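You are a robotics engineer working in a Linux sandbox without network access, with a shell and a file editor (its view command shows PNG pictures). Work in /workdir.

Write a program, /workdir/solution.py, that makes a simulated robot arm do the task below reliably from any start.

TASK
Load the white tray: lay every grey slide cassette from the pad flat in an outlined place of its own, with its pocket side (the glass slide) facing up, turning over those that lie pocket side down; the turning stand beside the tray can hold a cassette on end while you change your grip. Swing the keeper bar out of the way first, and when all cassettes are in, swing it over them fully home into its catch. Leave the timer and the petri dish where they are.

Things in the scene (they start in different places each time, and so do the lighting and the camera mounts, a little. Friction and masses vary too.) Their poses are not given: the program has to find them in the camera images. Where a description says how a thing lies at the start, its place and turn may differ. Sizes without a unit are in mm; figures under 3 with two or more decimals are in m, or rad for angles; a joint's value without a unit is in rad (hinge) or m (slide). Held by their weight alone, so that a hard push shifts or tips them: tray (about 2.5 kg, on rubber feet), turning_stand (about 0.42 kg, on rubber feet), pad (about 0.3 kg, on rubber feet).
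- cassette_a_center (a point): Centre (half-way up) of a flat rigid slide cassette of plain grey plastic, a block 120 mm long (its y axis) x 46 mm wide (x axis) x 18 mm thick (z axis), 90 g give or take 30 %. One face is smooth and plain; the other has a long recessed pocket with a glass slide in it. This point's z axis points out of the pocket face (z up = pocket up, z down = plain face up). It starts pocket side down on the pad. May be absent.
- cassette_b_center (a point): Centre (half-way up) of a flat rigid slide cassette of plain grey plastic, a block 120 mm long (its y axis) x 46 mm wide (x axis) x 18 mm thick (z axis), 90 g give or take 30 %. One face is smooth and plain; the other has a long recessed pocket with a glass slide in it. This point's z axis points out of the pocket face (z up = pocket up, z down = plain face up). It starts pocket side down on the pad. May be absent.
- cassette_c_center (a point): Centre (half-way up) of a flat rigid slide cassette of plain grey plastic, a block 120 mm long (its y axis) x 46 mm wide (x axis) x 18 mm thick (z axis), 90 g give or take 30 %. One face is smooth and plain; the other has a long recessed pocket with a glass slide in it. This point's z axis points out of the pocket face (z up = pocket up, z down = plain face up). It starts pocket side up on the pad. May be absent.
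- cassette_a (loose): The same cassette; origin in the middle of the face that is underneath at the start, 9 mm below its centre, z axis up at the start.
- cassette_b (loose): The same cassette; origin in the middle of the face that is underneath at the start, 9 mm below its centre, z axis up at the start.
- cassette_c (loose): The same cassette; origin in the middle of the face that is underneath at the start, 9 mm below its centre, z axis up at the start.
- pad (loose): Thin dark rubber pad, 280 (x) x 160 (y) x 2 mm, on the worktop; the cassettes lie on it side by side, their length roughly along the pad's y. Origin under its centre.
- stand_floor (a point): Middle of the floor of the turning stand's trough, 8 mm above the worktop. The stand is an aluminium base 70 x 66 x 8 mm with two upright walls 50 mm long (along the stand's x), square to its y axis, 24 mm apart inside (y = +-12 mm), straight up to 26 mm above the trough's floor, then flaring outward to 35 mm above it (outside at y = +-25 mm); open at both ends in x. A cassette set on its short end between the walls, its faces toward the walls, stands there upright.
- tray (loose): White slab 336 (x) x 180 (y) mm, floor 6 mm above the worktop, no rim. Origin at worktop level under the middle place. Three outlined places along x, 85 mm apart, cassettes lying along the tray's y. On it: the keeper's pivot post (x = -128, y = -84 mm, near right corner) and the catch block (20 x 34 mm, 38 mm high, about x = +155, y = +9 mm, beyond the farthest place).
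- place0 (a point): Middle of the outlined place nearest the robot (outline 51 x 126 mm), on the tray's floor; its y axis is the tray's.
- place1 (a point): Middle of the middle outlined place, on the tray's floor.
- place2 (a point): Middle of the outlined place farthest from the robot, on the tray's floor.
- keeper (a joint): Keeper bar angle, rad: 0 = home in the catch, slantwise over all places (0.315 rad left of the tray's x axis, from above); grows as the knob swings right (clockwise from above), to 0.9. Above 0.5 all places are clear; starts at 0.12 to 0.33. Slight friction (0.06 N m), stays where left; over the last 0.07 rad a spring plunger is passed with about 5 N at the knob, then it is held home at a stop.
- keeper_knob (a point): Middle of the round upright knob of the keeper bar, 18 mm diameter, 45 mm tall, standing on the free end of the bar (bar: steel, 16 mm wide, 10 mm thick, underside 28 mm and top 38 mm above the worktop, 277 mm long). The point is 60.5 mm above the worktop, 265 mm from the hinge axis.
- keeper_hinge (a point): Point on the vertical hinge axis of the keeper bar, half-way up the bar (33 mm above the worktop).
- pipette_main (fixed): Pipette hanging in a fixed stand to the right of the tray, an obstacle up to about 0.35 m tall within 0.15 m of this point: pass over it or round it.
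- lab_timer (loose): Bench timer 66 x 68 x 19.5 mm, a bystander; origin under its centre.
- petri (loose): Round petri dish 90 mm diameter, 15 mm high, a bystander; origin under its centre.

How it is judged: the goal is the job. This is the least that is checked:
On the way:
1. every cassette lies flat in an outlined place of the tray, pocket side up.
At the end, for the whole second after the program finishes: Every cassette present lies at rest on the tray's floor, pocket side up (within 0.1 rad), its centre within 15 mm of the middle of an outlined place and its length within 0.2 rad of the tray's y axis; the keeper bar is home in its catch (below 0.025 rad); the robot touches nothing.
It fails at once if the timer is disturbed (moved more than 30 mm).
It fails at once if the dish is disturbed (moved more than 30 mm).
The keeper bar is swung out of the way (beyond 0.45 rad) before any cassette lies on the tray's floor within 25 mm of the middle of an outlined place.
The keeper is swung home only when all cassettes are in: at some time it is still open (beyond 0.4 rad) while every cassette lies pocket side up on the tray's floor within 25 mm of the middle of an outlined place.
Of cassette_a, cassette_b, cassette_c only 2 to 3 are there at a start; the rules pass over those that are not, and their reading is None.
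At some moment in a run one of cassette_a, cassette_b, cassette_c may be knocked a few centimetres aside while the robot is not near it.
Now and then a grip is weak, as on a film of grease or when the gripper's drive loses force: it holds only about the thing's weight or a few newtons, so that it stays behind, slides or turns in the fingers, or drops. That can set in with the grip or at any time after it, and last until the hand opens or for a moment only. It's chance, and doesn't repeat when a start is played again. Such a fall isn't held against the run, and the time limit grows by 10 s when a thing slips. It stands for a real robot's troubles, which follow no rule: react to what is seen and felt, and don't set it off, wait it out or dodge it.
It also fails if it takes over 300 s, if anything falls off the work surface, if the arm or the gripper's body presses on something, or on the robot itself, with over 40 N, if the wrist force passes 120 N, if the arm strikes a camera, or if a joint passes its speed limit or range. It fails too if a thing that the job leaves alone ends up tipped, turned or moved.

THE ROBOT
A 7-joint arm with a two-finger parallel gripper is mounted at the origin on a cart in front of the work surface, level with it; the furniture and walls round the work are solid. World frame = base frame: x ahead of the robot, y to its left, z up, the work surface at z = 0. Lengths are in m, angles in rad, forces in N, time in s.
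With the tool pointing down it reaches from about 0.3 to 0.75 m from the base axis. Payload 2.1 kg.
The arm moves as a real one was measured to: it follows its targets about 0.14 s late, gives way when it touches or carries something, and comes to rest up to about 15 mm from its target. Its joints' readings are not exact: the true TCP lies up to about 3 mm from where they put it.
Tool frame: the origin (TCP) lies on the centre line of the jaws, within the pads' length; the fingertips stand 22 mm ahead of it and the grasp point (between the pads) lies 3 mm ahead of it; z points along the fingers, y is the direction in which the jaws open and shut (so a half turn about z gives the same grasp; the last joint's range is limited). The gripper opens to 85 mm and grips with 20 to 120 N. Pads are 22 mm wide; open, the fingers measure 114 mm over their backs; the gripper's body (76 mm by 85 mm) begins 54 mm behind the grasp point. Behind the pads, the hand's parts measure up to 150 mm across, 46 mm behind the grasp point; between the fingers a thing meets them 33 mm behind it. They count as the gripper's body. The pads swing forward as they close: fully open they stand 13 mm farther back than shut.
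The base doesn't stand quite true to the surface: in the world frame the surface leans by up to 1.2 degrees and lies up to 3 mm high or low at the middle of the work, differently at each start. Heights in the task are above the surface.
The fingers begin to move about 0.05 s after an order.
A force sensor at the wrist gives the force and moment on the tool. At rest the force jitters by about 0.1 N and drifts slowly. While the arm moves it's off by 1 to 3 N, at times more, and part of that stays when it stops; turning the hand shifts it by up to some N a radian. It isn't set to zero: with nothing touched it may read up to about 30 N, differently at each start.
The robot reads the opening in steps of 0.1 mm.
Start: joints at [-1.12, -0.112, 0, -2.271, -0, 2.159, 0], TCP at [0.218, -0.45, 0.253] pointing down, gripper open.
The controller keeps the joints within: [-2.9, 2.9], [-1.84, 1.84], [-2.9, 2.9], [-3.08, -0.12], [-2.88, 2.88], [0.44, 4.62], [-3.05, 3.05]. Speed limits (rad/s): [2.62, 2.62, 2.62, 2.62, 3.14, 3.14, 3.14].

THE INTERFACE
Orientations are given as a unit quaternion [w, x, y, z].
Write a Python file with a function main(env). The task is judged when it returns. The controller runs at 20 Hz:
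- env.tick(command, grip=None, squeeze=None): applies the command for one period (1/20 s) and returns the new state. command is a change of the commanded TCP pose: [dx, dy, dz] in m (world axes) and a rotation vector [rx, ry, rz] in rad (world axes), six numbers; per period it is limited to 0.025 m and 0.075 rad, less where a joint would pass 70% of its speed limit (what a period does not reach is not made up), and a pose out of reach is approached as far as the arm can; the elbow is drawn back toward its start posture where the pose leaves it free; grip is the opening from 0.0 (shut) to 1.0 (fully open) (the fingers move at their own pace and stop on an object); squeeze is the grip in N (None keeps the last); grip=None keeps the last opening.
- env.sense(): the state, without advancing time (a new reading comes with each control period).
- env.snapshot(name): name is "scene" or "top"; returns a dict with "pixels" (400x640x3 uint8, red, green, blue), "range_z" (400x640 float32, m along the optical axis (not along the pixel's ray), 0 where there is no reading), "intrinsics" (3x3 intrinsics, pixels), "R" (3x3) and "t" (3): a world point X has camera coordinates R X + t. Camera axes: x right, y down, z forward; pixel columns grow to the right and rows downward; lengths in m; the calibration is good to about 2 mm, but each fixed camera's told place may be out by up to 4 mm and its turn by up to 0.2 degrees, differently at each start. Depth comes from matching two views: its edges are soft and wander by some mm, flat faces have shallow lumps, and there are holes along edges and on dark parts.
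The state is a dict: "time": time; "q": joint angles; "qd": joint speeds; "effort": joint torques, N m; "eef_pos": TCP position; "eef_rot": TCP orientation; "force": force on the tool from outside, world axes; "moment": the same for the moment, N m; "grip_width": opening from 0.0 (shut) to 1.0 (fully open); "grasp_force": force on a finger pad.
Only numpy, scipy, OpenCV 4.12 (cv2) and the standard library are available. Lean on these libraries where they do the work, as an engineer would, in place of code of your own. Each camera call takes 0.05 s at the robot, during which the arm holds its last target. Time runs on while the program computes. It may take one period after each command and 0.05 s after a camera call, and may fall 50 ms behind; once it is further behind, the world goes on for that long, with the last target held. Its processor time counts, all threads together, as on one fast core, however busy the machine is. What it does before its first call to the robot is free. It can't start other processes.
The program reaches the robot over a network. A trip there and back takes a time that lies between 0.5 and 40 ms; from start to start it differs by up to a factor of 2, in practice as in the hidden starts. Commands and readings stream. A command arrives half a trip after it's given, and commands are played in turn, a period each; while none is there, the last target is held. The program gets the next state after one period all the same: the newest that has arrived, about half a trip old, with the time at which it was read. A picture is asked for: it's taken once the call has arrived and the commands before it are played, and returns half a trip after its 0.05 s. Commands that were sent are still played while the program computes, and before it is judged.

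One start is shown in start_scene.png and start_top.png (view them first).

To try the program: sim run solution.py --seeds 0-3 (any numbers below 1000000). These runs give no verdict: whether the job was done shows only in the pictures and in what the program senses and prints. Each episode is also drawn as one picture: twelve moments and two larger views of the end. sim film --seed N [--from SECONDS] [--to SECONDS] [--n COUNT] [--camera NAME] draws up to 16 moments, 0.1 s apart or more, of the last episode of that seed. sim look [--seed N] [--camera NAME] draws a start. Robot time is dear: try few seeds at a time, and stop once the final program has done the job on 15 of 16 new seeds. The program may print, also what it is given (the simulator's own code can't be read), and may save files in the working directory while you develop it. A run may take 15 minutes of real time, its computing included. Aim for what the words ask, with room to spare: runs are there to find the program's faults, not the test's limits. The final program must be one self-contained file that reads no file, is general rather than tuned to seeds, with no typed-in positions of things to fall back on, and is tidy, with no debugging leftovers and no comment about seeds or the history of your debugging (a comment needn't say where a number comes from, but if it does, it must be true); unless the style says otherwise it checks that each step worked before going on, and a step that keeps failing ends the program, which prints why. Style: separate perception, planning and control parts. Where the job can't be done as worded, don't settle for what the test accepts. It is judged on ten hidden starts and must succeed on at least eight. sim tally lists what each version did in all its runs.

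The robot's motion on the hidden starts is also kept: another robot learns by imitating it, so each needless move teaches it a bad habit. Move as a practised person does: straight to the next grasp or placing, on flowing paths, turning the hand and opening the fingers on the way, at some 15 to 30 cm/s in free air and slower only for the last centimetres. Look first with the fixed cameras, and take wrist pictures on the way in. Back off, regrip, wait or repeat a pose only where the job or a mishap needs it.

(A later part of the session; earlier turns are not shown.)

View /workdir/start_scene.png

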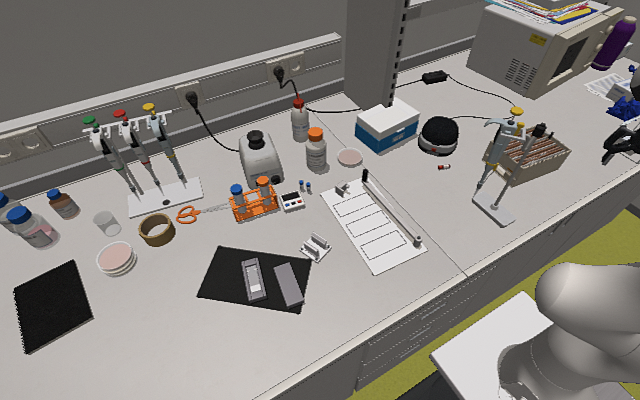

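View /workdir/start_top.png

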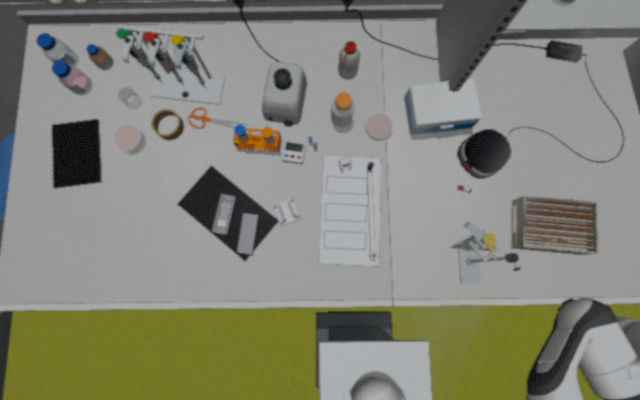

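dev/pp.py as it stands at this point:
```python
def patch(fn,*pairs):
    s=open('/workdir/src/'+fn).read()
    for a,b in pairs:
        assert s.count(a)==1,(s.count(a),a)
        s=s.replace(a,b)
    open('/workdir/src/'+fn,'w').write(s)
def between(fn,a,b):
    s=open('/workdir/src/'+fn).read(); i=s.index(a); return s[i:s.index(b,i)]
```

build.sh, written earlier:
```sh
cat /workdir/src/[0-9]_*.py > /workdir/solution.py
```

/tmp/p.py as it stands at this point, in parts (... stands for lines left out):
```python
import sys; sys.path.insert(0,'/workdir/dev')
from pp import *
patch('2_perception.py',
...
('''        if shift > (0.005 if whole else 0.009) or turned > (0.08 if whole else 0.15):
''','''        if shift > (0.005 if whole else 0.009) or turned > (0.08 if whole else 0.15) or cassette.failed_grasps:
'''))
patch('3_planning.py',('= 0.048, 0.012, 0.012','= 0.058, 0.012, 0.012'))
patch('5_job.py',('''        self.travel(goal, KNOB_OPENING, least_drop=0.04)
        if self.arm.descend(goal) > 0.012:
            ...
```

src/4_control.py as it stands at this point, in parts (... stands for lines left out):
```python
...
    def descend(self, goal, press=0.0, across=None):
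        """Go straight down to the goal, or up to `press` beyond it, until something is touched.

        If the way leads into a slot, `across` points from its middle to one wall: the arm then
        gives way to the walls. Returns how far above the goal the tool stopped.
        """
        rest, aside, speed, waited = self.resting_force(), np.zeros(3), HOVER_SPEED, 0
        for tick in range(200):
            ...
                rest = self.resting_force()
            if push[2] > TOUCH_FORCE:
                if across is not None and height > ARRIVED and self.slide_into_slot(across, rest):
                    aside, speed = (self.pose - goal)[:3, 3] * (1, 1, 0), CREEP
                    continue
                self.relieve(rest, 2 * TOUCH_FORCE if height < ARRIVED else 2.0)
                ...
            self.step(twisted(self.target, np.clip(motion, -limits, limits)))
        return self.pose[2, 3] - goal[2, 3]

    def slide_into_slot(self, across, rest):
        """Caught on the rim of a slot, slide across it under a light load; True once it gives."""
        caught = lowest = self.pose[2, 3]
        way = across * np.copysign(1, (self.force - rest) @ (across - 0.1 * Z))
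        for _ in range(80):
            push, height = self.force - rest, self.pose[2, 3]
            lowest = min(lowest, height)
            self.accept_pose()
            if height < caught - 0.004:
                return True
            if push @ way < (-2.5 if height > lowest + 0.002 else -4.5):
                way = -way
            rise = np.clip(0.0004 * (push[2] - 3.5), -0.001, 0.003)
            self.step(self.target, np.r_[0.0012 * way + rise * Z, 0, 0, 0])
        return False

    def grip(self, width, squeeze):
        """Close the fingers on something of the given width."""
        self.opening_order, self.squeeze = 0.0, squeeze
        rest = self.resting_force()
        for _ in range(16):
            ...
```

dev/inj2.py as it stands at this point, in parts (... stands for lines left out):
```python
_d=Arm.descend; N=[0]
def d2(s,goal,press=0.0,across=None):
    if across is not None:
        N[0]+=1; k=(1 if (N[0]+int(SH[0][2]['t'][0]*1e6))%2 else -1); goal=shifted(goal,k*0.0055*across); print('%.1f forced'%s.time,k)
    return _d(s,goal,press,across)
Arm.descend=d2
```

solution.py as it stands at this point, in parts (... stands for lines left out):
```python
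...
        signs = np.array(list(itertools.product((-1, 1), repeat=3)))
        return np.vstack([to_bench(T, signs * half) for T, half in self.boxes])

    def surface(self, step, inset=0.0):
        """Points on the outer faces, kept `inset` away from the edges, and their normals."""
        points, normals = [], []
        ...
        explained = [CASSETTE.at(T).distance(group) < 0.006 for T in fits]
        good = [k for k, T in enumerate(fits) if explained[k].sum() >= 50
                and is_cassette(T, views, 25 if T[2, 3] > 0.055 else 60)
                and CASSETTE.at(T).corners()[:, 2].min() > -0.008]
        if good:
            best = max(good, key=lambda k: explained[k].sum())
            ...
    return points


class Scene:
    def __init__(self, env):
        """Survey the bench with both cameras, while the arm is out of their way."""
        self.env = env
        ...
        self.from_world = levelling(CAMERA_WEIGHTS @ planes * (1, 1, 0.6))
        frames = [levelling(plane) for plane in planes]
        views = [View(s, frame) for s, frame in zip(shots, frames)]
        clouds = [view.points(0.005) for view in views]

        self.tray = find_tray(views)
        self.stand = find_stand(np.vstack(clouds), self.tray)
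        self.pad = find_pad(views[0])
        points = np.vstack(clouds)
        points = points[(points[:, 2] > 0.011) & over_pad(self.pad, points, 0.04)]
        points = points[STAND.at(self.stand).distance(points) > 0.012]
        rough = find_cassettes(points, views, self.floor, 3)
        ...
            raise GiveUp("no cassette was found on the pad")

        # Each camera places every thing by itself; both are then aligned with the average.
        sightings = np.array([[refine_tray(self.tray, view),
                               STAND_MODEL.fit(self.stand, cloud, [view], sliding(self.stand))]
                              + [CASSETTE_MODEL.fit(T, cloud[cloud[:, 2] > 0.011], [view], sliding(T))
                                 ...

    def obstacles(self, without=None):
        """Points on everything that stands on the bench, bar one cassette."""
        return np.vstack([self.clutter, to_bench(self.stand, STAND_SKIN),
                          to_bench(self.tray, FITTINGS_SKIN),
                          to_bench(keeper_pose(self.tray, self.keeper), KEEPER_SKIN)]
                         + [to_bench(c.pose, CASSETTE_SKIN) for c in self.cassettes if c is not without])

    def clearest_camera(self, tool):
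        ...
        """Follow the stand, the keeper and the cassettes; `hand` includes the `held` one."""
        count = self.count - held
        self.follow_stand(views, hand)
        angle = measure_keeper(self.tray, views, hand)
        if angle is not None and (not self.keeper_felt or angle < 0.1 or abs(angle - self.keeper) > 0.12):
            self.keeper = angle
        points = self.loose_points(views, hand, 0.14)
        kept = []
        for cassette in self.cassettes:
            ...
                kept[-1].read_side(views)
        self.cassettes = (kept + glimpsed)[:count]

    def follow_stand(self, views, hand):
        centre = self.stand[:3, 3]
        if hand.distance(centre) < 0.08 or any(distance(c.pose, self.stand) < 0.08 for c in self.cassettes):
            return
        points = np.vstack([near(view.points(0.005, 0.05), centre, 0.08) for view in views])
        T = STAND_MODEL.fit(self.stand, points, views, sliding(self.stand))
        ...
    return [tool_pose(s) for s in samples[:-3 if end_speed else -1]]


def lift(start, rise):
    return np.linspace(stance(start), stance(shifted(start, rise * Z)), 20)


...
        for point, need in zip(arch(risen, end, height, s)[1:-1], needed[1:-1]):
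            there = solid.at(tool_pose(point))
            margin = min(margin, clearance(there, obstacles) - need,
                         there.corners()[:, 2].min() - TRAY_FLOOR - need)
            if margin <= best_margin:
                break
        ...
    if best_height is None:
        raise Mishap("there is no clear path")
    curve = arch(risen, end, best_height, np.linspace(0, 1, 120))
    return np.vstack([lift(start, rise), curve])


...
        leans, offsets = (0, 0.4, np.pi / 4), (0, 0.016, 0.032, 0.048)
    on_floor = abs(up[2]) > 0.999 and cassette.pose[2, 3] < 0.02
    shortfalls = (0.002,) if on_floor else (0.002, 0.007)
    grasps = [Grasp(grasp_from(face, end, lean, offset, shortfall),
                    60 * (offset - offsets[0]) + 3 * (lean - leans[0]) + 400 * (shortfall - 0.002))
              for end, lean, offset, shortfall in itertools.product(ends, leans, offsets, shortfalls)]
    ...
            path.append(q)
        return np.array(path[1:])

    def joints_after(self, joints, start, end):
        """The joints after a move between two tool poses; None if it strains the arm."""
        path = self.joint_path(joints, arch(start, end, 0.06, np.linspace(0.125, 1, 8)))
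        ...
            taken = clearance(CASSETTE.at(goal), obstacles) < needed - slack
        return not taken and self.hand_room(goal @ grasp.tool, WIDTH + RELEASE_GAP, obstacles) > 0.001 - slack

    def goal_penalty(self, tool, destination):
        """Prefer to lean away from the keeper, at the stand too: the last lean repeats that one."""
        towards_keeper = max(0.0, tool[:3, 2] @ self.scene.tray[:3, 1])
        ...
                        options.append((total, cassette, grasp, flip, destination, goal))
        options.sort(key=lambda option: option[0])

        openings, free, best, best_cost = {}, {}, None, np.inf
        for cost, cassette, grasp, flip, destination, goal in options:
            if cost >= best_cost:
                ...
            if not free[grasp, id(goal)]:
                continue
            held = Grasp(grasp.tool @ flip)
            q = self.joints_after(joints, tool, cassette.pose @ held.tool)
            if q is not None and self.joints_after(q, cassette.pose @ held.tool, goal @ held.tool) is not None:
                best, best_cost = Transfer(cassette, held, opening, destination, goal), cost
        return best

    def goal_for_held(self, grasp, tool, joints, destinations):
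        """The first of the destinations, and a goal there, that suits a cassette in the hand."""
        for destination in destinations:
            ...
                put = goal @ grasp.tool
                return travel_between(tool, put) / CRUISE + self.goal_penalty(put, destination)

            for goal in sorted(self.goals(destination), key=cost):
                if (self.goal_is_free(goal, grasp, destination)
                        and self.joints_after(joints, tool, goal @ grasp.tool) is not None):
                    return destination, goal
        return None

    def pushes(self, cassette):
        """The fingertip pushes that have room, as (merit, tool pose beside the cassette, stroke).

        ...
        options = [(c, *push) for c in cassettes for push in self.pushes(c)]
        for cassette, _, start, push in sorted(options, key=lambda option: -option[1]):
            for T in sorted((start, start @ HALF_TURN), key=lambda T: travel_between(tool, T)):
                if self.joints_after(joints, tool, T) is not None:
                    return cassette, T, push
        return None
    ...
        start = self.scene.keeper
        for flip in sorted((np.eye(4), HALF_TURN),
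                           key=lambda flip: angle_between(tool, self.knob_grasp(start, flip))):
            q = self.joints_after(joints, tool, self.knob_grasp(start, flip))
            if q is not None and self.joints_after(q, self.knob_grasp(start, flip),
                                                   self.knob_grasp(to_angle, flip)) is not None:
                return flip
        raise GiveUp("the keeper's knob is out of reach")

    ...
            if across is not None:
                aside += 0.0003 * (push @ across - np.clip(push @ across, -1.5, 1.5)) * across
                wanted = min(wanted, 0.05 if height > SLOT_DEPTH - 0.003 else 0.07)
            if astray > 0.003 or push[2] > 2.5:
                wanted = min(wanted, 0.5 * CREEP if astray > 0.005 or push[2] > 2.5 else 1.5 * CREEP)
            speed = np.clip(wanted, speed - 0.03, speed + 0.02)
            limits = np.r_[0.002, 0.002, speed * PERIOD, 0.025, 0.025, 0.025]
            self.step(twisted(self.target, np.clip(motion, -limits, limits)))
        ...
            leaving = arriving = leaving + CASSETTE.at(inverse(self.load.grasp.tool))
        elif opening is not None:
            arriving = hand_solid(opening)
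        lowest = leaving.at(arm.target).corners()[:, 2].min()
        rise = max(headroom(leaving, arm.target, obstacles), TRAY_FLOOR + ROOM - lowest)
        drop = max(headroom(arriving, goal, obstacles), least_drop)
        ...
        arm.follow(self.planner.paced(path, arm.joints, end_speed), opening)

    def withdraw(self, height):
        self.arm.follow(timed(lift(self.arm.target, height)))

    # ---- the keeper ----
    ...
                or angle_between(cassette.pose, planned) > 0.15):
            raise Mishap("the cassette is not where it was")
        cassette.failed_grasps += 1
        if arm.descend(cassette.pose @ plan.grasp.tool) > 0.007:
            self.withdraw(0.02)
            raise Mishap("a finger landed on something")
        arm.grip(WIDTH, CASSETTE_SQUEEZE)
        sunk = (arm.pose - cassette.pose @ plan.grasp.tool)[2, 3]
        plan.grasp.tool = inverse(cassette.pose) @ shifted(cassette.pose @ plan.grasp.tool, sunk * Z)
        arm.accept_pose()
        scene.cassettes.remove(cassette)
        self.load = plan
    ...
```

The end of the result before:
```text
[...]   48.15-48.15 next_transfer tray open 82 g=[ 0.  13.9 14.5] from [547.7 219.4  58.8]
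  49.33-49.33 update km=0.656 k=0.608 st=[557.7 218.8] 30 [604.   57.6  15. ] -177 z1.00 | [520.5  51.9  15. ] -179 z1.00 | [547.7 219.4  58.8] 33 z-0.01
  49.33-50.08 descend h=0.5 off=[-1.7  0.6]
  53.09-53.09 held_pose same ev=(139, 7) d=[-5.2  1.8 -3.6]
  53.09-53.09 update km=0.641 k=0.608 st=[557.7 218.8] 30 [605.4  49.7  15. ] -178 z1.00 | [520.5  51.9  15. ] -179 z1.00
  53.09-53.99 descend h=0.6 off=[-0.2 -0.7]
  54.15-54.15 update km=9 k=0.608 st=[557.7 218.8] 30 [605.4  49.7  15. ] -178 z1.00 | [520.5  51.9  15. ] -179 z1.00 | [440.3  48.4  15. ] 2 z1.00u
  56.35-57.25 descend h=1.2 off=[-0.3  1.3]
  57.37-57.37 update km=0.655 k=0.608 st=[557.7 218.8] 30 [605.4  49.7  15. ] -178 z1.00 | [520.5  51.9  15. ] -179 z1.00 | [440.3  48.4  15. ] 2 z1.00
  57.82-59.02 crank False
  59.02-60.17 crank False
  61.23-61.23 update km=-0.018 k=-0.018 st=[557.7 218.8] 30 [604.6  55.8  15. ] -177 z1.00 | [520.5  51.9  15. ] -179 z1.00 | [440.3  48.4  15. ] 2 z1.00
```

```bash
cd /workdir && export OMP_NUM_THREADS=1 OPENBLAS_NUM_THREADS=1 && cat > /tmp/p.py <<'E'
import sys; sys.path.insert(0,'/workdir/dev')
from pp import *
old=between('4_control.py','    def slide_into_slot','    def grip')
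patch('4_control.py',(old,'''    def slide_into_slot(self, across, rest):
        """Caught on the rim of a slot, slide across it under a light load; True once it gives.

        The strokes are short, because a push against a wall drags the light stand along.
        """
        caught, stroke = self.pose[:3, 3], 0.003
        way = across * np.copysign(1, (self.force - self.forces[0]) @ (across - 0.1 * Z))
        for _ in range(60):
            push, moved = self.force - rest, self.pose[:3, 3] - caught
            self.accept_pose()
            if moved[2] < -0.003:
                return True
            if (moved @ way > stroke and moved[2] > -0.001) or push @ way < -TOUCH_FORCE:
                way, stroke = -way, min(stroke + 0.002, 0.007)
            rise = np.clip(0.0004 * (push[2] - 3.0), -0.001, 0.003)
            self.step(self.target, np.r_[0.0011 * way + rise * Z, 0, 0, 0])
        return False

'''),
('aside, speed = (self.pose - goal)[:3, 3] * (1, 1, 0), CREEP','aside, speed = ((self.pose - goal)[:3, 3] @ across + 0.0) * across, CREEP'.replace(' + 0.0','')),
('''`across` points from its middle to one wall: the arm then
        gives way to the walls.''','''`across` points from its middle to the wall on the
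        wrist's side, and the arm gives way to the walls.'''),
(''' gives way to the walls. Returns how far above the goal the tool stopped.''',''' gives way to the walls.
        Returns how far above the goal the tool stopped.'''))
E
python3 /tmp/p.py && sh dev/build.sh && cat > dev/inj2.py <<'E'
_d=Arm.descend; N=[0]
def d2(s,goal,press=0.0,across=None):
    if across is not None:
        N[0]+=1; k=(1 if (N[0]+int(SH[0][2]['t'][0]*1e6))%2 else -1); goal=shifted(goal,k*0.0055*across); print('%.1f forced'%s.time,k)
    return _d(s,goal,press,across)
Arm.descend=d2
_s=Arm.slide_into_slot
def s2(s,across,rest):
    if N[0]==1: s.forces[0]=2*s.force-s.forces[0]    # wrong first direction
    return _s(s,across,rest)
Arm.slide_into_slot=s2
E
python3 dev/mk.py dev/inj2.py && sim run dev/traced.py --seeds 11-12
```

```text
seed 11: ran (55.69 s, 0.96 s of it while the program computed)
  peaks (forces smoothed over 0.04 s; joint_speed as a share of its limit): {'wrist_N': 14.37, 'joint_speed': 0.55}
  printed:
      start 0.54 k=0.309 st=[557.7 218.8] 30 [358.2 240.8  11. ] -96 z-1.00 | [423.2 317.4  11. ] 87 z1.00 | [480.  382.7  11. ] -101 z-1.00 tray [525.4  52.4] 2.2
    19.3 forced 1
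    38.0 forced -1
    Done: every cassette is in the tray and the keeper is home.
    /workdir/data/r_0.45838.pkl
      54.29-54.29 update km=-0.021 k=-0.021 st=[557.7 218.8] 30 [607.8  53.3  15. ] -178 z1.00 | [520.3  54.4  15. ] -177 z1.00 | [438.2  41.4  15. ] -178 z1.00
    held [-4.2 -6.1 -1.2] [ 3.7 -2.9 -3.6] [ 1.8  1.4 -1.8] [ 3.6 -3.  -1.7] [ 3.3 -3.3 -2.1] [ 4.3  2.9 -2.7] end ['-4.4', '-3.3']
    ['  20.14-20.34 slide_into_slot True', '  38.87-39.47 slide_into_slot True']
    h 1.5 0.1 -1.3 0.7 -4.5 0.7 -0.6 1.2 -0.1 0.9 -4.3 0.8 2.9 0.9
seed 12: ran (47.24 s, 0.75 s of it while the program computed)
  peaks (forces smoothed over 0.04 s; joint_speed as a share of its limit): {'wrist_N': 8.3, 'joint_speed': 0.57}
  printed:
      start 0.48 k=0.278 st=[564.1 274.4] 18 [529.4 457.9  11. ] -99 z-1.00 | [478.2 388.8  11. ] -95 z-1.00 tray [537.8  60.7] 1.5
    13.4 forced -1
    29.6 forced 1
    Done: every cassette is in the tray and the keeper is home.
    /workdir/data/r_0.46092.pkl
      45.84-45.84 update km=-0.007 k=-0.007 st=[568.1 270.7] 19 [538.8  59.   15. ] 1 z1.00 | [620.9  60.5  15. ] 1 z1.00
    held [-0.6 -1.6 -3.1] [ 0.3  3.8 -2.4] [-1.8 -0.6  2.8] [-0.6  1.4 -1.5] end ['0.5', '1.0']
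    ['  13.88-13.98 slide_into_slot True', '  14.18-15.63 slide_into_slot True', '  30.27-30.67 slide_into_slot True']
    h 1.3 0.2 -1.7 1.1 -1.0 0.8 -1.9 0.5 -1.4 0.9
seed 11 drawn, picture: /workdir/pics/film_35_11.png
seed 12 drawn, picture: /workdir/pics/film_35_12.png
2 run
```

```bash
cd /workdir && python3 - <<'E'
import re,ast,collections
s=open('solution.py').read(); t=ast.parse(s)
names=collections.Counter(re.findall(r'[A-Za-z_]\w*',s))
print([n for n,c in names.items() if c==1 and re.search(r'(def|class) '+n+r'\b|^[A-Z_, ]*\b'+n+r'\b[A-Z_, ]* =|import.*\b'+n+r'\b|self\.'+n+r'\b[^(]',s,re.M)])
for i,l in enumerate(s.split('\n'),1):
    if len(l)>100: print(i,len(l),l)
E
python3 -m pyflakes solution.py 2>&1 | head; which black ruff
```

```bash
cd /workdir && sed -n 160,172p src/2_perception.py; grep -n "#" solution.py | grep -v "====" | cut -c1-170
```

```text
['numpy', '__add__', 'main']
297 102             _, score, _, (col, row) = cv2.minMaxLoc(cv2.matchTemplate(padded, template, cv2.TM_CCORR))
299 104                 best_score, best = score, planar(*(self.origin + np.array([row, col]) * self.cell), yaw)
562 103     level = pose((*free[:2, 3], height), turn(unit(np.cross(up, Z) + 1e-12) * np.arccos(min(up[2], 1)))
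606 102         guesses = [T for T in cassette_guesses(group) if CASSETTE.at(T).corners()[:, 2].min() > -0.02]
622 106     x, y = np.meshgrid(np.array([-19, -16, -12, -4, 0, 4, 12, 16, 19]) / 1000, span(-0.052, 0.052, 0.004))
630 104     brightness = np.array([view.brightness(rows + error * face[:3, 0]) for error in (-0.005, 0, 0.005)])
726 102                               + [CASSETTE_MODEL.fit(T, cloud[cloud[:, 2] > 0.011], [view], sliding(T))
782 105                          + [to_bench(c.pose, CASSETTE_SKIN) for c in self.cassettes if c is not without])
786 101         return max(CAMERAS, key=lambda name: unit(self.viewpoints[name] - tool[:3, 3]) @ tool[:3, 2])
805 106         if angle is not None and (not self.keeper_felt or angle < 0.1 or abs(angle - self.keeper) > 0.12):
826 108         if hand.distance(centre) < 0.08 or any(distance(c.pose, self.stand) < 0.08 for c in self.cassettes):
846 111         if shift > (0.005 if whole else 0.009) or turned > (0.08 if whole else 0.15) or cassette.failed_grasps:
861 112         top = (np.abs(y * np.sign(expected[2, 1]) - HALF[1]) < 0.01) & (np.abs(x) < 0.035) & (np.abs(z) < 0.022)
1025 105     return pose(tip - fingertip_reach(WIDTH) * approach, np.c_[np.cross(jaws, approach), jaws, approach])
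1049 102               for end, lean, offset, shortfall in itertools.product(ends, leans, offsets, shortfalls)]
1081 102             spots[2] = shifted(spots[2], -0.003 * self.scene.tray[:3, 0])   # finger room at the catch
1128 103         return min(clearance(hand.at(shifted(tool, rise * Z)), obstacles, 0.02) for rise in (0, 0.025))
1150 110         return not taken and self.hand_room(goal @ grasp.tool, WIDTH + RELEASE_GAP, obstacles) > 0.001 - slack
1162 102             if clearance(CASSETTE.at(shifted(cassette.pose, 0.02 * Z)), obstacles[cassette]) < -0.005:
1172 111                         total = cost + travel_between(pick, put) / CRUISE + self.goal_penalty(put, destination)
1192 111             if q is not None and self.joints_after(q, cassette.pose @ held.tool, goal @ held.tool) is not None:
1228 112                 room = min(self.hand_room(at, NUDGE_OPENING, obstacles) for at in (start, shifted(start, push)))
1230 106                 if room < 0.001 or around < least_room or not self.scene.is_open_bench(moved.pose[:3, 3]):
1233 113                     merit = max(min(self.opening_for(moved, grasp, obstacles)[0], 0.008) - 0.0006 * grasp.penalty
1251 104         return keeper_pose(self.scene.tray, angle) @ pose((KNOB_RADIUS, 0, 0.070), POINTING_DOWN) @ flip
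1272 103         """Tool poses, high over the keeper's side of the tray, that leave the cameras a clear view."""
1347 104         command = motion + lead - self.lead + 0.5 * (error - self.error) + integral_gain * error + extra
1413 101                 wanted = min(wanted, 0.5 * CREEP if astray > 0.005 or push[2] > 2.5 else 1.5 * CREEP)
1659 109             stroke = np.linspace(stance(self.arm.target), stance(self.arm.target) + np.r_[push, 0, 0, 0], 20)
1678 101         plan.grasp.tool = inverse(cassette.pose) @ shifted(cassette.pose @ plan.grasp.tool, sunk * Z)
1728 109             choice = self.planner.goal_for_held(plan.grasp, arm.target, arm.joints, ("tray", "stand", "pad"))
which: no black in (/usr/local/sbin:/usr/local/bin:/usr/sbin:/usr/bin:/sbin:/bin)
which: no ruff in (/usr/local/sbin:/usr/local/bin:/usr/sbin:/usr/bin:/sbin:/bin)
```

```text
    def evidence(self, T, views):
        return tuple(len(samples) for samples in self.compare(T, views))

    def fit(self, T, points, views, freedom=np.eye(6), scales=(0.004, 0.003) + (0.002,) * 5):
        """Refine a pose so that the points lie on the surface and no face is seen through.

        The columns of `freedom` are the allowed motions: (shift, turn) in the solid's frame.
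        """
        points = near(points, T[:3, 3], self.radius + 0.03)
        damping = 2 * np.diag([1, 1, 1, 0.003, 0.003, 0.003])
        probes = np.vstack([np.zeros(3), 1e-5 * np.eye(3)])[:, None]
        for scale in scales:
            local = to_local(T, points)
29:# Geometry: poses, and the shapes of the things and of the robot
135:HALF = np.array([0.023, 0.060, 0.009])      # cassette half sizes; its z points out of the pocket
149:SLAB_MIDDLE = np.array([0.009, -0.014, 0.0])    # the slab is not centred on the middle place
153:TRAY_FITTINGS = (block((-140, -116), (-96, -72), (6, 46))         # pivot post
154:                 + block((138, 167), (-12, 28), (6, 39))          # catch
155:                 + block((129, 138), (12, 28), (6, 39)))          # its stop
214:# Perception
218:CAMERA_WEIGHTS = np.array([0.6, 0.4])       # the nearer camera's errors are the smaller
219:REACH = 0.86                                # things are sought this far from the base
239:        # Edges in depth are soft and wander: keep the nearest reading round each pixel as well.
322:# ---- the worktop and the cameras ----
324:WORK_MIDDLE = np.array([0.5, 0.2, 0.0])     # the point about which the worktop's lean is reckoned
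352:# ---- fitting known shapes to depth ----
416:# ---- tray, keeper, stand and pad ----
516:# ---- cassettes ----
565:    # Points may lie as far inside the block as its pocket is deep.
662:# ---- the scene: everything the robot believes about the bench ----
673:    side_known: bool = False        # whether the pose's z is known to point out of the pocket
674:    seen: bool = True               # whether a camera has confirmed it since it was set down
675:    sure: bool = True               # False while its pose rests on a partial view
707:        # The cameras misjudge the worktop's height by about as much as it varies.
723:        # Each camera places every thing by itself; both are then aligned with the average.
739:        self.keeper_felt = False        # the hand on the knob gives the angle better than a camera
758:        # Tall things are thin and half hidden, and are passed at speed: give them a wide berth.
845:        # A small difference is the camera's error rather than a move.
873:        slipping = np.eye(6)[:, :4]     # any shift, and a turn about the jaws' axis
885:# Planning
890:TRAVEL_WEIGHTS = np.array([1, 1, 1, 0.2, 0.25, 0.25])   # the travel that 1 m or 1 rad counts as
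891:HOVER_SPEED = 0.07              # speed at which a route hands over to the final descent
892:ROOM = 0.014                    # clearance kept in free air
893:FINGER_GAPS = (0.018, 0.010, 0.0075, 0.0055, 0.004)    # between an open finger and the cassette
901:ELBOW_PULL = np.array([0, 1, 1, 1, 1, 1, 0])    # the joints drawn back to the start posture
904:# ---- paths ----
1009:# ---- grasps and destinations ----
1014:    tool: np.ndarray        # the tool's pose in the cassette's frame
1015:    penalty: float = 0.0    # in seconds of travel
1057:    opening: float          # of the fingers on the way in
1059:    goal: np.ndarray        # the cassette's pose when it is set down
1081:            spots[2] = shifted(spots[2], -0.003 * self.scene.tray[:3, 0])   # finger room at the catch
1163:                continue    # something lies on it
1278:# Control
1282:# The arm as springs, dampers and friction, fitted to recorded motion.
1289:CREEP = 0.028                   # speed over the last millimetres
1290:ARRIVED = 0.010                 # a touch this close above a goal is the expected one
1303:        self.rubbing = np.zeros(7)      # the way each joint last moved, from -1 to 1
1443:            pressed = self.force[2] - rest[2] > TOUCH_FORCE     # the pads swing down as they close
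1479:# The job
1483:MOST_SETBACKS = 10              # in a row, without a cassette being loaded in between
1492:        self.load = None        # the Transfer whose cassette is in the hand
1548:    # ---- looking ----
1568:            cassette.sure = True        # there is no better view to be had
1572:    # ---- moving ----
1591:    # ---- the keeper ----
1637:    # ---- the cassettes ----
1704:            # The camera and the joints are about equally wrong: aim between what they say.
```

```bash
cd /workdir && cat > /tmp/p.py <<'E'
import sys; sys.path.insert(0,'/workdir/dev')
from pp import *
patch('2_perception.py',
('''            _, score, _, (col, row) = cv2.minMaxLoc(cv2.matchTemplate(padded, template, cv2.TM_CCORR))
            if score > best_score:
                best_score, best = score, planar(*(self.origin + np.array([row, col]) * self.cell), yaw)
''','''            scores = cv2.matchTemplate(padded, template, cv2.TM_CCORR)
            _, score, _, (col, row) = cv2.minMaxLoc(scores)
            if score > best_score:
                x, y = self.origin + np.array([row, col]) * self.cell
                best_score, best = score, planar(x, y, yaw)
'''),
('''    level = pose((*free[:2, 3], height), turn(unit(np.cross(up, Z) + 1e-12) * np.arccos(min(up[2], 1)))
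                 @ free[:3, :3])
''','''    righting = turn(unit(np.cross(up, Z) + 1e-12) * np.arccos(min(up[2], 1)))
    level = pose((*free[:2, 3], height), righting @ free[:3, :3])
'''),
('''        guesses = [T for T in cassette_guesses(group) if CASSETTE.at(T).corners()[:, 2].min() > -0.02]
''','''        guesses = [T for T in cassette_guesses(group) if CASSETTE.at(T).bottom() > -0.02]
'''),
('CASSETTE.at(T).corners()[:, 2].min() > -0.008','CASSETTE.at(T).bottom() > -0.008'),
('''    x, y = np.meshgrid(np.array([-19, -16, -12, -4, 0, 4, 12, 16, 19]) / 1000, span(-0.052, 0.052, 0.004))
''','''    x, y = np.array(np.meshgrid([-19, -16, -12, -4, 0, 4, 12, 16, 19], span(-52, 52, 4))) / 1000
'''),
('''    brightness = np.array([view.brightness(rows + error * face[:3, 0]) for error in (-0.005, 0, 0.005)])
''','''    pose_errors = np.outer((-0.005, 0, 0.005), face[:3, 0])
    brightness = np.array([view.brightness(rows + error) for error in pose_errors])
'''),
(between('2_perception.py','        sightings = np.array','        average = '),
'''        sightings = np.array([sight_all(view, self.tray, self.stand, rough) for view in views])
'''),
('''class Scene:
''','''def sight_all(view, tray, stand, cassettes):
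    """The poses of the tray, the stand and the cassettes, refined in one camera's view."""
    poses = [refine_tray(tray, view),
             STAND_MODEL.fit(stand, view.points(0.005), [view], sliding(stand))]
    points = view.points(0.011)
    return poses + [CASSETTE_MODEL.fit(T, points, [view], sliding(T)) for T in cassettes]


class Scene:
'''),
('''        clouds = [view.points(0.005) for view in views]

''','''        points = np.vstack([view.points(0.005) for view in views])

'''),
('find_stand(np.vstack(clouds), self.tray)','find_stand(points, self.tray)'),
('        points = np.vstack(clouds)\n',''),
('''        return np.vstack([self.clutter, to_bench(self.stand, STAND_SKIN),''','''        cassettes = [to_bench(c.pose, CASSETTE_SKIN) for c in self.cassettes if c is not without]
        return np.vstack([self.clutter, to_bench(self.stand, STAND_SKIN),'''),
('''KEEPER_SKIN)]
                         + [to_bench(c.pose, CASSETTE_SKIN) for c in self.cassettes if c is not without])''','KEEPER_SKIN)] + cassettes)'),
('''        return max(CAMERAS, key=lambda name: unit(self.viewpoints[name] - tool[:3, 3]) @ tool[:3, 2])''','''        return max(CAMERAS, key=lambda name: unit(to_local(tool, self.viewpoints[name]))[2])'''),
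('''        angle = measure_keeper(self.tray, views, hand)
        if angle is not None and (not self.keeper_felt or angle < 0.1 or abs(angle - self.keeper) > 0.12):
            self.keeper = angle
''','''        self.follow_keeper(views, hand)
'''),
('''    def follow_stand(self, views, hand):
        centre = self.stand[:3, 3]
        if hand.distance(centre) < 0.08 or any(distance(c.pose, self.stand) < 0.08 for c in self.cassettes):
''','''    def follow_keeper(self, views, hand):
        angle = measure_keeper(self.tray, views, hand)
        if angle is None:
            return
        if not self.keeper_felt or angle < 0.1 or abs(angle - self.keeper) > 0.12:
            self.keeper = angle

    def follow_stand(self, views, hand):
        centre = self.stand[:3, 3]
        crowded = any(distance(c.pose, self.stand) < 0.08 for c in self.cassettes)
        if crowded or hand.distance(centre) < 0.08:
'''),
('''        if shift > (0.005 if whole else 0.009) or turned > (0.08 if whole else 0.15) or cassette.failed_grasps:
''','''        moved = shift > (0.005 if whole else 0.009) or turned > (0.08 if whole else 0.15)
        if moved or cassette.failed_grasps:
'''),
('''        top = (np.abs(y * np.sign(expected[2, 1]) - HALF[1]) < 0.01) & (np.abs(x) < 0.035) & (np.abs(z) < 0.022)
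''','''        above_end = y * np.sign(expected[2, 1]) - HALF[1]
        top = (np.abs(above_end) < 0.01) & (np.abs(x) < 0.035) & (np.abs(z) < 0.022)
'''),
("# the nearer camera's errors are the smaller","# the nearer camera is trusted more"),
("# The cameras misjudge the worktop's height by about as much as it varies.","# The cameras can misjudge the worktop's height by as much as it varies: follow them partly."),
)
patch('1_geometry.py',('''    def surface(self, step''','''    def bottom(self):
        return self.corners()[:, 2].min()

    def surface(self, step'''))
patch('3_planning.py',
('there.corners()[:, 2].min()','there.bottom()'),
('''    return pose(tip - fingertip_reach(WIDTH) * approach, np.c_[np.cross(jaws, approach), jaws, approach])''','''    axes = np.c_[np.cross(jaws, approach), jaws, approach]
    return pose(tip - fingertip_reach(WIDTH) * approach, axes)'''),
('''    grasps = [Grasp(''','''    choices = itertools.product(ends, leans, offsets, shortfalls)
    grasps = [Grasp('''),
('in itertools.product(ends, leans, offsets, shortfalls)]','in choices]'),
('self.scene.tray[:3, 0])   # finger','scene.tray[:3, 0])   # finger'),
('''        return min(clearance(hand.at(shifted(tool, rise * Z)), obstacles, 0.02) for rise in (0, 0.025))''','''        return min(clearance(hand.at(T), obstacles, 0.02) for T in (tool, shifted(tool, 0.025 * Z)))'''),
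('''        return not taken and self.hand_room(goal @ grasp.tool, WIDTH + RELEASE_GAP, obstacles) > 0.001 - slack''','''        if taken:
            return False
        return self.hand_room(goal @ grasp.tool, WIDTH + RELEASE_GAP, obstacles) > 0.001 - slack'''),
(between('3_planning.py','    def goal_penalty','        openings, free, best'),'''    def carrying_cost(self, tool, put, destination):
        """The travel time between two tool poses, plus a penalty for leaning towards the keeper.

        That counts at the stand too, because the lean at the tray repeats the lean there.
        """
        towards_keeper = max(0.0, put[:3, 2] @ self.scene.tray[:3, 1])
        penalty = towards_keeper * {"tray": 12.0, "stand": 4.0, "pad": 0.0}[destination]
        return travel_between(tool, put) / CRUISE + penalty

    def transfer_options(self, cassette, tool):
        """Every (cost, cassette, grasp, flip of the hand, destination, goal), unchecked."""
        grasps, destination = grasps_for(cassette)
        goals = self.goals(destination)
        for grasp, flip in itertools.product(grasps, (np.eye(4), HALF_TURN)):
            pick = cassette.pose @ grasp.tool @ flip
            cost = grasp.penalty + travel_between(tool, pick) / CRUISE - 20 * cassette.upright
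            for goal in goals:
                put = goal @ grasp.tool @ flip
                if max(pick[2, 2], put[2, 2]) < -0.5:
                    total = cost + self.carrying_cost(pick, put, destination)
                    yield total, cassette, grasp, flip, destination, goal

    def next_transfer(self, cassettes, tool, joints):
        """The quickest transfer that has room for the fingers; None if there is none."""
        obstacles = {c: self.scene.obstacles(without=c) for c in cassettes}
        uncovered = [c for c in cassettes
                     if clearance(CASSETTE.at(shifted(c.pose, 0.02 * Z)), obstacles[c]) >= -0.005]
        options = sorted((option for c in uncovered for option in self.transfer_options(c, tool)),
                         key=lambda option: option[0])
'''),
('''            q = self.joints_after(joints, tool, cassette.pose @ held.tool)
            if q is not None and self.joints_after(q, cassette.pose @ held.tool, goal @ held.tool) is not None:
''','''            if self.can_move(joints, tool, cassette.pose @ held.tool, goal @ held.tool):
'''),
(between('3_planning.py','    def joints_after','    def paced'),'''    def can_move(self, joints, *tools):
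        """Whether the arm can go through a series of tool poses without strain."""
        for start, end in zip(tools, tools[1:]):
            path = self.joint_path(joints, arch(start, end, 0.06, np.linspace(0.125, 1, 8)))
            margin = min((path - JOINT_LIMITS[:, 0]).min(), (JOINT_LIMITS[:, 1] - path).min())
            wrist = end[:3, 3] - 0.26 * end[:3, 2]
            bent = path[:, 3].max() < STRAIGHTEST_ELBOW and path[:, 5].max() < STRAIGHTEST_WRIST
            if not (margin > 0.12 and bent and np.hypot(*wrist[:2]) > 0.25):
                return False
            joints = path[-1]
        return True

'''),
(between('3_planning.py','    def goal_for_held','    def pushes'),'''    def goal_for_held(self, grasp, tool, joints, destinations=("tray", "stand", "pad")):
        """The first of the destinations, and a goal there, that suits a cassette in the hand."""
        for destination in destinations:
            goals = sorted(self.goals(destination),
                           key=lambda goal: self.carrying_cost(tool, goal @ grasp.tool, destination))
            for goal in goals:
                if (self.goal_is_free(goal, grasp, destination)
                        and self.can_move(joints, tool, goal @ grasp.tool)):
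                    return destination, goal
        return None

'''.replace('''sorted(self.goals(destination),
                           key=lambda goal: self.carrying_cost(tool, goal @ grasp.tool, destination))''','''sorted(self.goals(destination),
                           key=lambda T: self.carrying_cost(tool, T @ grasp.tool, destination))''')),
('''                room = min(self.hand_room(at, NUDGE_OPENING, obstacles) for at in (start, shifted(start, push)))
''','''                room = min(self.hand_room(tool, NUDGE_OPENING, obstacles)
                           for tool in (start, shifted(start, push)))
'''),
('''                if room < 0.001 or around < least_room or not self.scene.is_open_bench(moved.pose[:3, 3]):
''','''                on_bench = self.scene.is_open_bench(moved.pose[:3, 3])
                if room < 0.001 or around < least_room or not on_bench:
'''),
('''                    merit = max(min(self.opening_for(moved, grasp, obstacles)[0], 0.008) - 0.0006 * grasp.penalty
''','''                    merit = max(min(self.opening_for(moved, grasp, obstacles)[0], 0.008)
                                - 0.0006 * grasp.penalty
'''),
('if self.joints_after(joints, tool, T) is not None:','if self.can_move(joints, tool, T):'),
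('''        return keeper_pose(self.scene.tray, angle) @ pose((KNOB_RADIUS, 0, 0.070), POINTING_DOWN) @ flip''','''        on_knob = pose((KNOB_RADIUS, 0, 0.070), POINTING_DOWN)
        return keeper_pose(self.scene.tray, angle) @ on_knob @ flip'''),
('''            q = self.joints_after(joints, tool, self.knob_grasp(start, flip))
            if q is not None and self.joints_after(q, self.knob_grasp(start, flip),
                                                   self.knob_grasp(to_angle, flip)) is not None:
''','''            ends = (self.knob_grasp(angle, flip) for angle in (start, to_angle))
            if self.can_move(joints, tool, *ends):
'''),
('''Tool poses, high over the keeper's side of the tray, that leave the cameras a clear view.''','''Tool poses high over the keeper's side of the tray, out of the cameras' way.'''),
)
patch('4_control.py',
('''        command = motion + lead - self.lead + 0.5 * (error - self.error) + integral_gain * error + extra
''','''        feedback = 0.5 * (error - self.error) + integral_gain * error
        command = motion + lead - self.lead + feedback + extra
'''),
('''            if astray > 0.003 or push[2] > 2.5:
                wanted = min(wanted, 0.5 * CREEP if astray > 0.005 or push[2] > 2.5 else 1.5 * CREEP)
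''','''            if astray > 0.005 or push[2] > 2.5:
                wanted = 0.5 * CREEP
            elif astray > 0.003:
                wanted = min(wanted, 1.5 * CREEP)
'''))
patch('5_job.py',
('leaving.at(arm.target).corners()[:, 2].min()','leaving.at(arm.target).bottom()'),
('''            stroke = np.linspace(stance(self.arm.target), stance(self.arm.target) + np.r_[push, 0, 0, 0], 20)
            self.arm.follow(timed(stroke, top_speed=0.07))
''','''            self.arm.follow(timed(straight(self.arm.target, push), top_speed=0.07))
'''),
('timed(lift(self.arm.target, height))','timed(straight(self.arm.target, height * Z))'),
('''        if arm.descend(cassette.pose @ plan.grasp.tool) > 0.007:''','''        goal = cassette.pose @ plan.grasp.tool
        if arm.descend(goal) > 0.007:'''),
('''        sunk = (arm.pose - cassette.pose @ plan.grasp.tool)[2, 3]
        plan.grasp.tool = inverse(cassette.pose) @ shifted(cassette.pose @ plan.grasp.tool, sunk * Z)
''','''        plan.grasp.tool = inverse(cassette.pose) @ shifted(goal, (arm.pose - goal)[2, 3] * Z)
'''),
(', arm.joints, ("tray", "stand", "pad"))',', arm.joints)'),
('# The camera and the joints are about equally wrong: aim between what they say.','# Neither the camera nor the joints are exact: aim between what they say.'))
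patch('3_planning.py',('''def lift(start, rise):
    return np.linspace(stance(start), stance(shifted(start, rise * Z)), 20)''','''def straight(start, offset):
    return np.linspace(stance(start), stance(shifted(start, offset)), 20)'''),('lift(start, rise), curve','straight(start, rise * Z), curve'))
E
cp solution.py dev/before_tidy.py; python3 /tmp/p.py && sh dev/build.sh && awk 'length>100{print FILENAME": "FNR": "$0}' solution.py; grep -n "joints_after\|goal_penalty\|lift(\|clouds" solution.py; cat dev/fake2.py | head -60; cat dev/synth.py | head -70
```

```text
import sys,pickle,time; sys.path.insert(0,'/workdir')
from solution import *
import solution
from fwd import Sim
class Env(Sim):
    def __init__(s,d,x):
        super().__init__(x,np.array(d['state']['q'])); s.d=d; s.k=0; s.w=1.; s.obj=0
    def snapshot(s,n): s.k+=1; return s.d[n][s.k%3]
    def state(s): st=super().state(); st['grip_width']=s.w; st['grasp_force']=10*(s.w<=s.obj); return st
    def tick(s,c,g=None,q=None):
        if g is not None: s.w=max(s.w+np.clip(g-s.w,-.08,.08),s.obj if g==0 else 0)
        return super().tick(c)
def make(i,x,rec):
    e=Env(pickle.load(open(f'/workdir/data/seed{i}.pkl','rb')),x); j=Job(e); a=j.arm
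    def hold(*k): e.tick(np.zeros(6)); a.refresh(); rec.append(None); return True
    j.look=hold; j.check_hold=hold
    g=a.grip
    def grip(w,f): e.obj=w/.085; g(w,f)
    a.grip=grip
    sw=j.planner.swing
    def swing(t,f,to,*k): j.scene.keeper=to; return sw(t,f,to,*k)
    j.planner.swing=swing
    st=a.step
    def step(T,*k): st(T,*k); rec.append((T,a.pose,a.time,a.joints))
    a.step=step
    return j
if __name__=='__main__':
  x=np.load('data/x.npy')
  for i in map(int,sys.argv[1:]):
    rec=[]; j=make(i,x,rec)
    nt=j.planner.next_transfer
    def f(*a):
        t=time.process_time(); r=nt(*a)
        if r: print('   %.1f'%j.arm.time,r.destination,round(r.opening,3),(r.grasp.tool[:3,3]*1e3).round(),'pick',(r.cassette.pose@r.grasp.tool)[:3,2].round(1),'put',(r.goal@r.grasp.tool)[:3,2].round(1),r.goal[:2,3].round(2),'ms',round((time.process_time()-t)*1e3))
        return r
    j.planner.next_transfer=f
    try: j.run()
    except GiveUp as e: print(e)
    q=np.array([r[3] for r in rec if r]); print(i,j.arm.time,q.min(0).round(1),q.max(0).round(1),(abs(np.diff(q,axis=0)).max(0)*20).round(1))
    pickle.dump((rec,j.scene.from_world),open(f'data/ref{i}.pkl','wb'))
# pastes cassettes in odd poses into real pictures; checks perception and planning on them
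import sys,pickle,time; sys.path.insert(0,'/workdir')
from solution import *
from fake import Env
np.set_printoptions(precision=2,suppress=True,linewidth=200)
rng=np.random.default_rng(int(sys.argv[1]) if len(sys.argv)>1 else 0)
def rays(view):
    v,u=np.indices((400,640)); return np.dstack([u,v,np.ones_like(u)])@np.linalg.inv(view.K).T@view.camera[:3,:3].T
def render(shot,frame,sc,old,poses):
    V=View([shot],frame); D=rays(V); o=V.camera[:3,3]; depth=V.depth.copy(); pix=shot['pixels'].copy()
    def cast(T,half):
        d=D@T[:3,:3]; oo=to_local(T,o); t1=(-half-oo)/d; t2=(half-oo)/d
        a=np.minimum(t1,t2).max(-1); b=np.maximum(t1,t2).min(-1); return np.where(a<b,a,np.inf),oo+d*a[...,None]
    for T in old:
        m=np.isfinite(cast(T,HALF+.007)[0]); depth[m]=((.002-o[2])/D[...,2])[m]; pix[m]=35
    base=np.where(depth>0,depth,ndimage.median_filter(depth,5)); z=base.copy(); any_=np.zeros(z.shape,bool)
    for T in poses:
        t,l=cast(T,HALF); pk=(l[...,2]>.0089)&(abs(l[...,0])<.014)&(abs(l[...,1])<.04); t=t+pk*.004; m=t<z; z[m]=t[m]; any_|=m
        pix[m]=100; pix[m&pk]=135; pix[m&pk&(l[...,1]>.02)]=200
    reg=cv2.dilate(any_.astype('u1'),np.ones((7,7)))>0
    zb=cv2.GaussianBlur(z.astype('f4'),(0,0),1.0); w=[cv2.GaussianBlur(rng.standard_normal(z.shape).astype('f4'),(0,0),6)*9 for _ in(0,1)]
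    v,u=np.indices(z.shape,'f4'); zb=cv2.remap(zb,u+w[0],v+w[1],cv2.INTER_LINEAR)+rng.standard_normal(z.shape)*.0009*z
    depth[reg]=zb[reg]
    return dict(shot,range_z=depth.astype('f4'),pixels=cv2.GaussianBlur(pix,(0,0),.7))
def rest(sc,xy,yaw,kind):
    R={'up':np.eye(3),'down':turn(np.pi*Y),'edge':turn(np.pi/2*Y),'end':turn(np.pi/2*X)}[kind]; h={'edge':.023,'end':.06}.get(kind,.009)
    return pose((*xy,sc.floor(np.r_[xy,0])+h),turn(yaw*Z)@R)
def ground(sc,T):
    c=CASSETTE.at(T).corners(); return shifted(T,-np.min(c[:,2]-sc.floor(c))*Z)
def cases(sc,pl,old):
    P=pl.places(); a=old[0]; r=lambda x:rng.uniform(-x,x); side=lambda:rng.choice(['up','down'])
    yield 'tray-touch',[P[0],P[0]@planar(.047+abs(r(.006)),r(.035),r(.03))]
    yield 'tray-knock',[P[0],P[1]@planar(r(.025),r(.035),r(.25))]
    c=sc.pad@planar(0,0,.45,.011); yield 'pad-touch',[c@OVERTURN,c@planar(.047,r(.04),0)@OVERTURN]
    yield 'edge',[P[0],rest(sc,sc.pad[:2,3]+r(.04),r(3),'edge')]
    yield 'end',[P[0],rest(sc,sc.pad[:2,3]+r(.04),r(3),'end')]
    yield 'instand',[P[0],sc.stand@pose((r(.008),r(.003),.068),turn(rng.choice([-1,1])*np.pi/2*X))]
    yield 'trough',[P[0],sc.stand@pose((r(.01),0,.031),turn(np.pi/2*Z)@turn(np.pi/2*Y))]
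    yield 'onstand',[P[0],sc.stand@planar(r(.005),r(.015),r(.3),.052)@(OVERTURN if r(1)>0 else np.eye(4))]
    yield 'leanstand',[P[0],ground(sc,sc.stand@pose((0,-.062,0),turn(-.55*X*-1)@turn(rng.choice([0,np.pi])*Y)))]
    yield 'stack',[c@OVERTURN,c@planar(r(.01),r(.02),1+r(.5),.018)@(OVERTURN if r(1)>0 else np.eye(4))]
    yield 'ramp',[c@OVERTURN,ground(sc,c@planar(-.05,0,np.pi/2)@pose(rotation=turn(-.24*X)@turn(rng.choice([0,np.pi])*Y)))]
    yield 'roll',[c@OVERTURN,ground(sc,c@planar(-.041,r(.03),0)@pose(rotation=turn(-.45*Y)@turn(rng.choice([0,np.pi])*Y)))]
    yield 'trayedge',[P[0],ground(sc,sc.tray@planar(.02,.1,r(.3))@pose(rotation=turn(-.06*X)))]
    yield 'table',[P[0],rest(sc,(sc.stand@pose((.085,.02,0)))[:2,3],yaw_of(sc.stand)+r(.3),side())]
for i in map(int,sys.argv[2:]):
    d=pickle.load(open(f'/workdir/data/seed{i}.pkl','rb')); j=Job(Env(d)); sc=j.scene; old=[c.pose for c in sc.cassettes]; sc.count=2
    for name,poses in cases(sc,j.planner,old):
        V=[View([render(d[n][2],sc.frames[n],sc,old,poses)],sc.frames[n]) for n in CAMERAS]
        k0=sc.keeper
        sc.cassettes=[Cassette(poses[0],True)]; t0=time.process_time(); sc.update(V,Solid([])); t1=time.process_time()
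        out=''
        for T in poses:
            c=min(sc.cassettes,key=lambda c:distance(c.pose,T),default=None)
            if c is None or distance(c.pose,T)>.02: out+=' MISSING          '; continue
            ang=max(np.arccos(min(1,abs(c.pose[:3,k]@T[:3,k]))) for k in range(3))
            out+=' %4.1fmm %.2f %s%s '%(distance(c.pose,T)*1e3,ang,'?  ' if not c.side_known else 'ok ' if c.pose[:3,2]@T[:3,2]>0 else 'BAD','' if c.sure else '~')
        sc.keeper=.62; tool=j.planner.lookouts(np.eye(4))[0]; q=j.planner.joints_after(j.arm.joints,j.arm.pose,tool); W=j.waiting()
        p=j.planner.next_transfer(W,tool,q); t2=time.process_time()
        if p: out+='%s %d open %.0f g %s'%(p.destination,sc.cassettes.index(p.cassette),p.opening*1e3,(p.grasp.tool[:3,3]*1e3).round())
        elif W:
            n=j.planner.nudge(W,tool,q); out+='NO PLAN' if n is None else 'nudge %d %s'%(sc.cassettes.index(n[0]),(n[2]@n[0].pose[:3,:3]*1e3).round())
        print(i,'%-10s'%name,out,'   ms',np.round(np.diff([t0,t1,t2,time.process_time()])*1e3)); sc.keeper=k0
```

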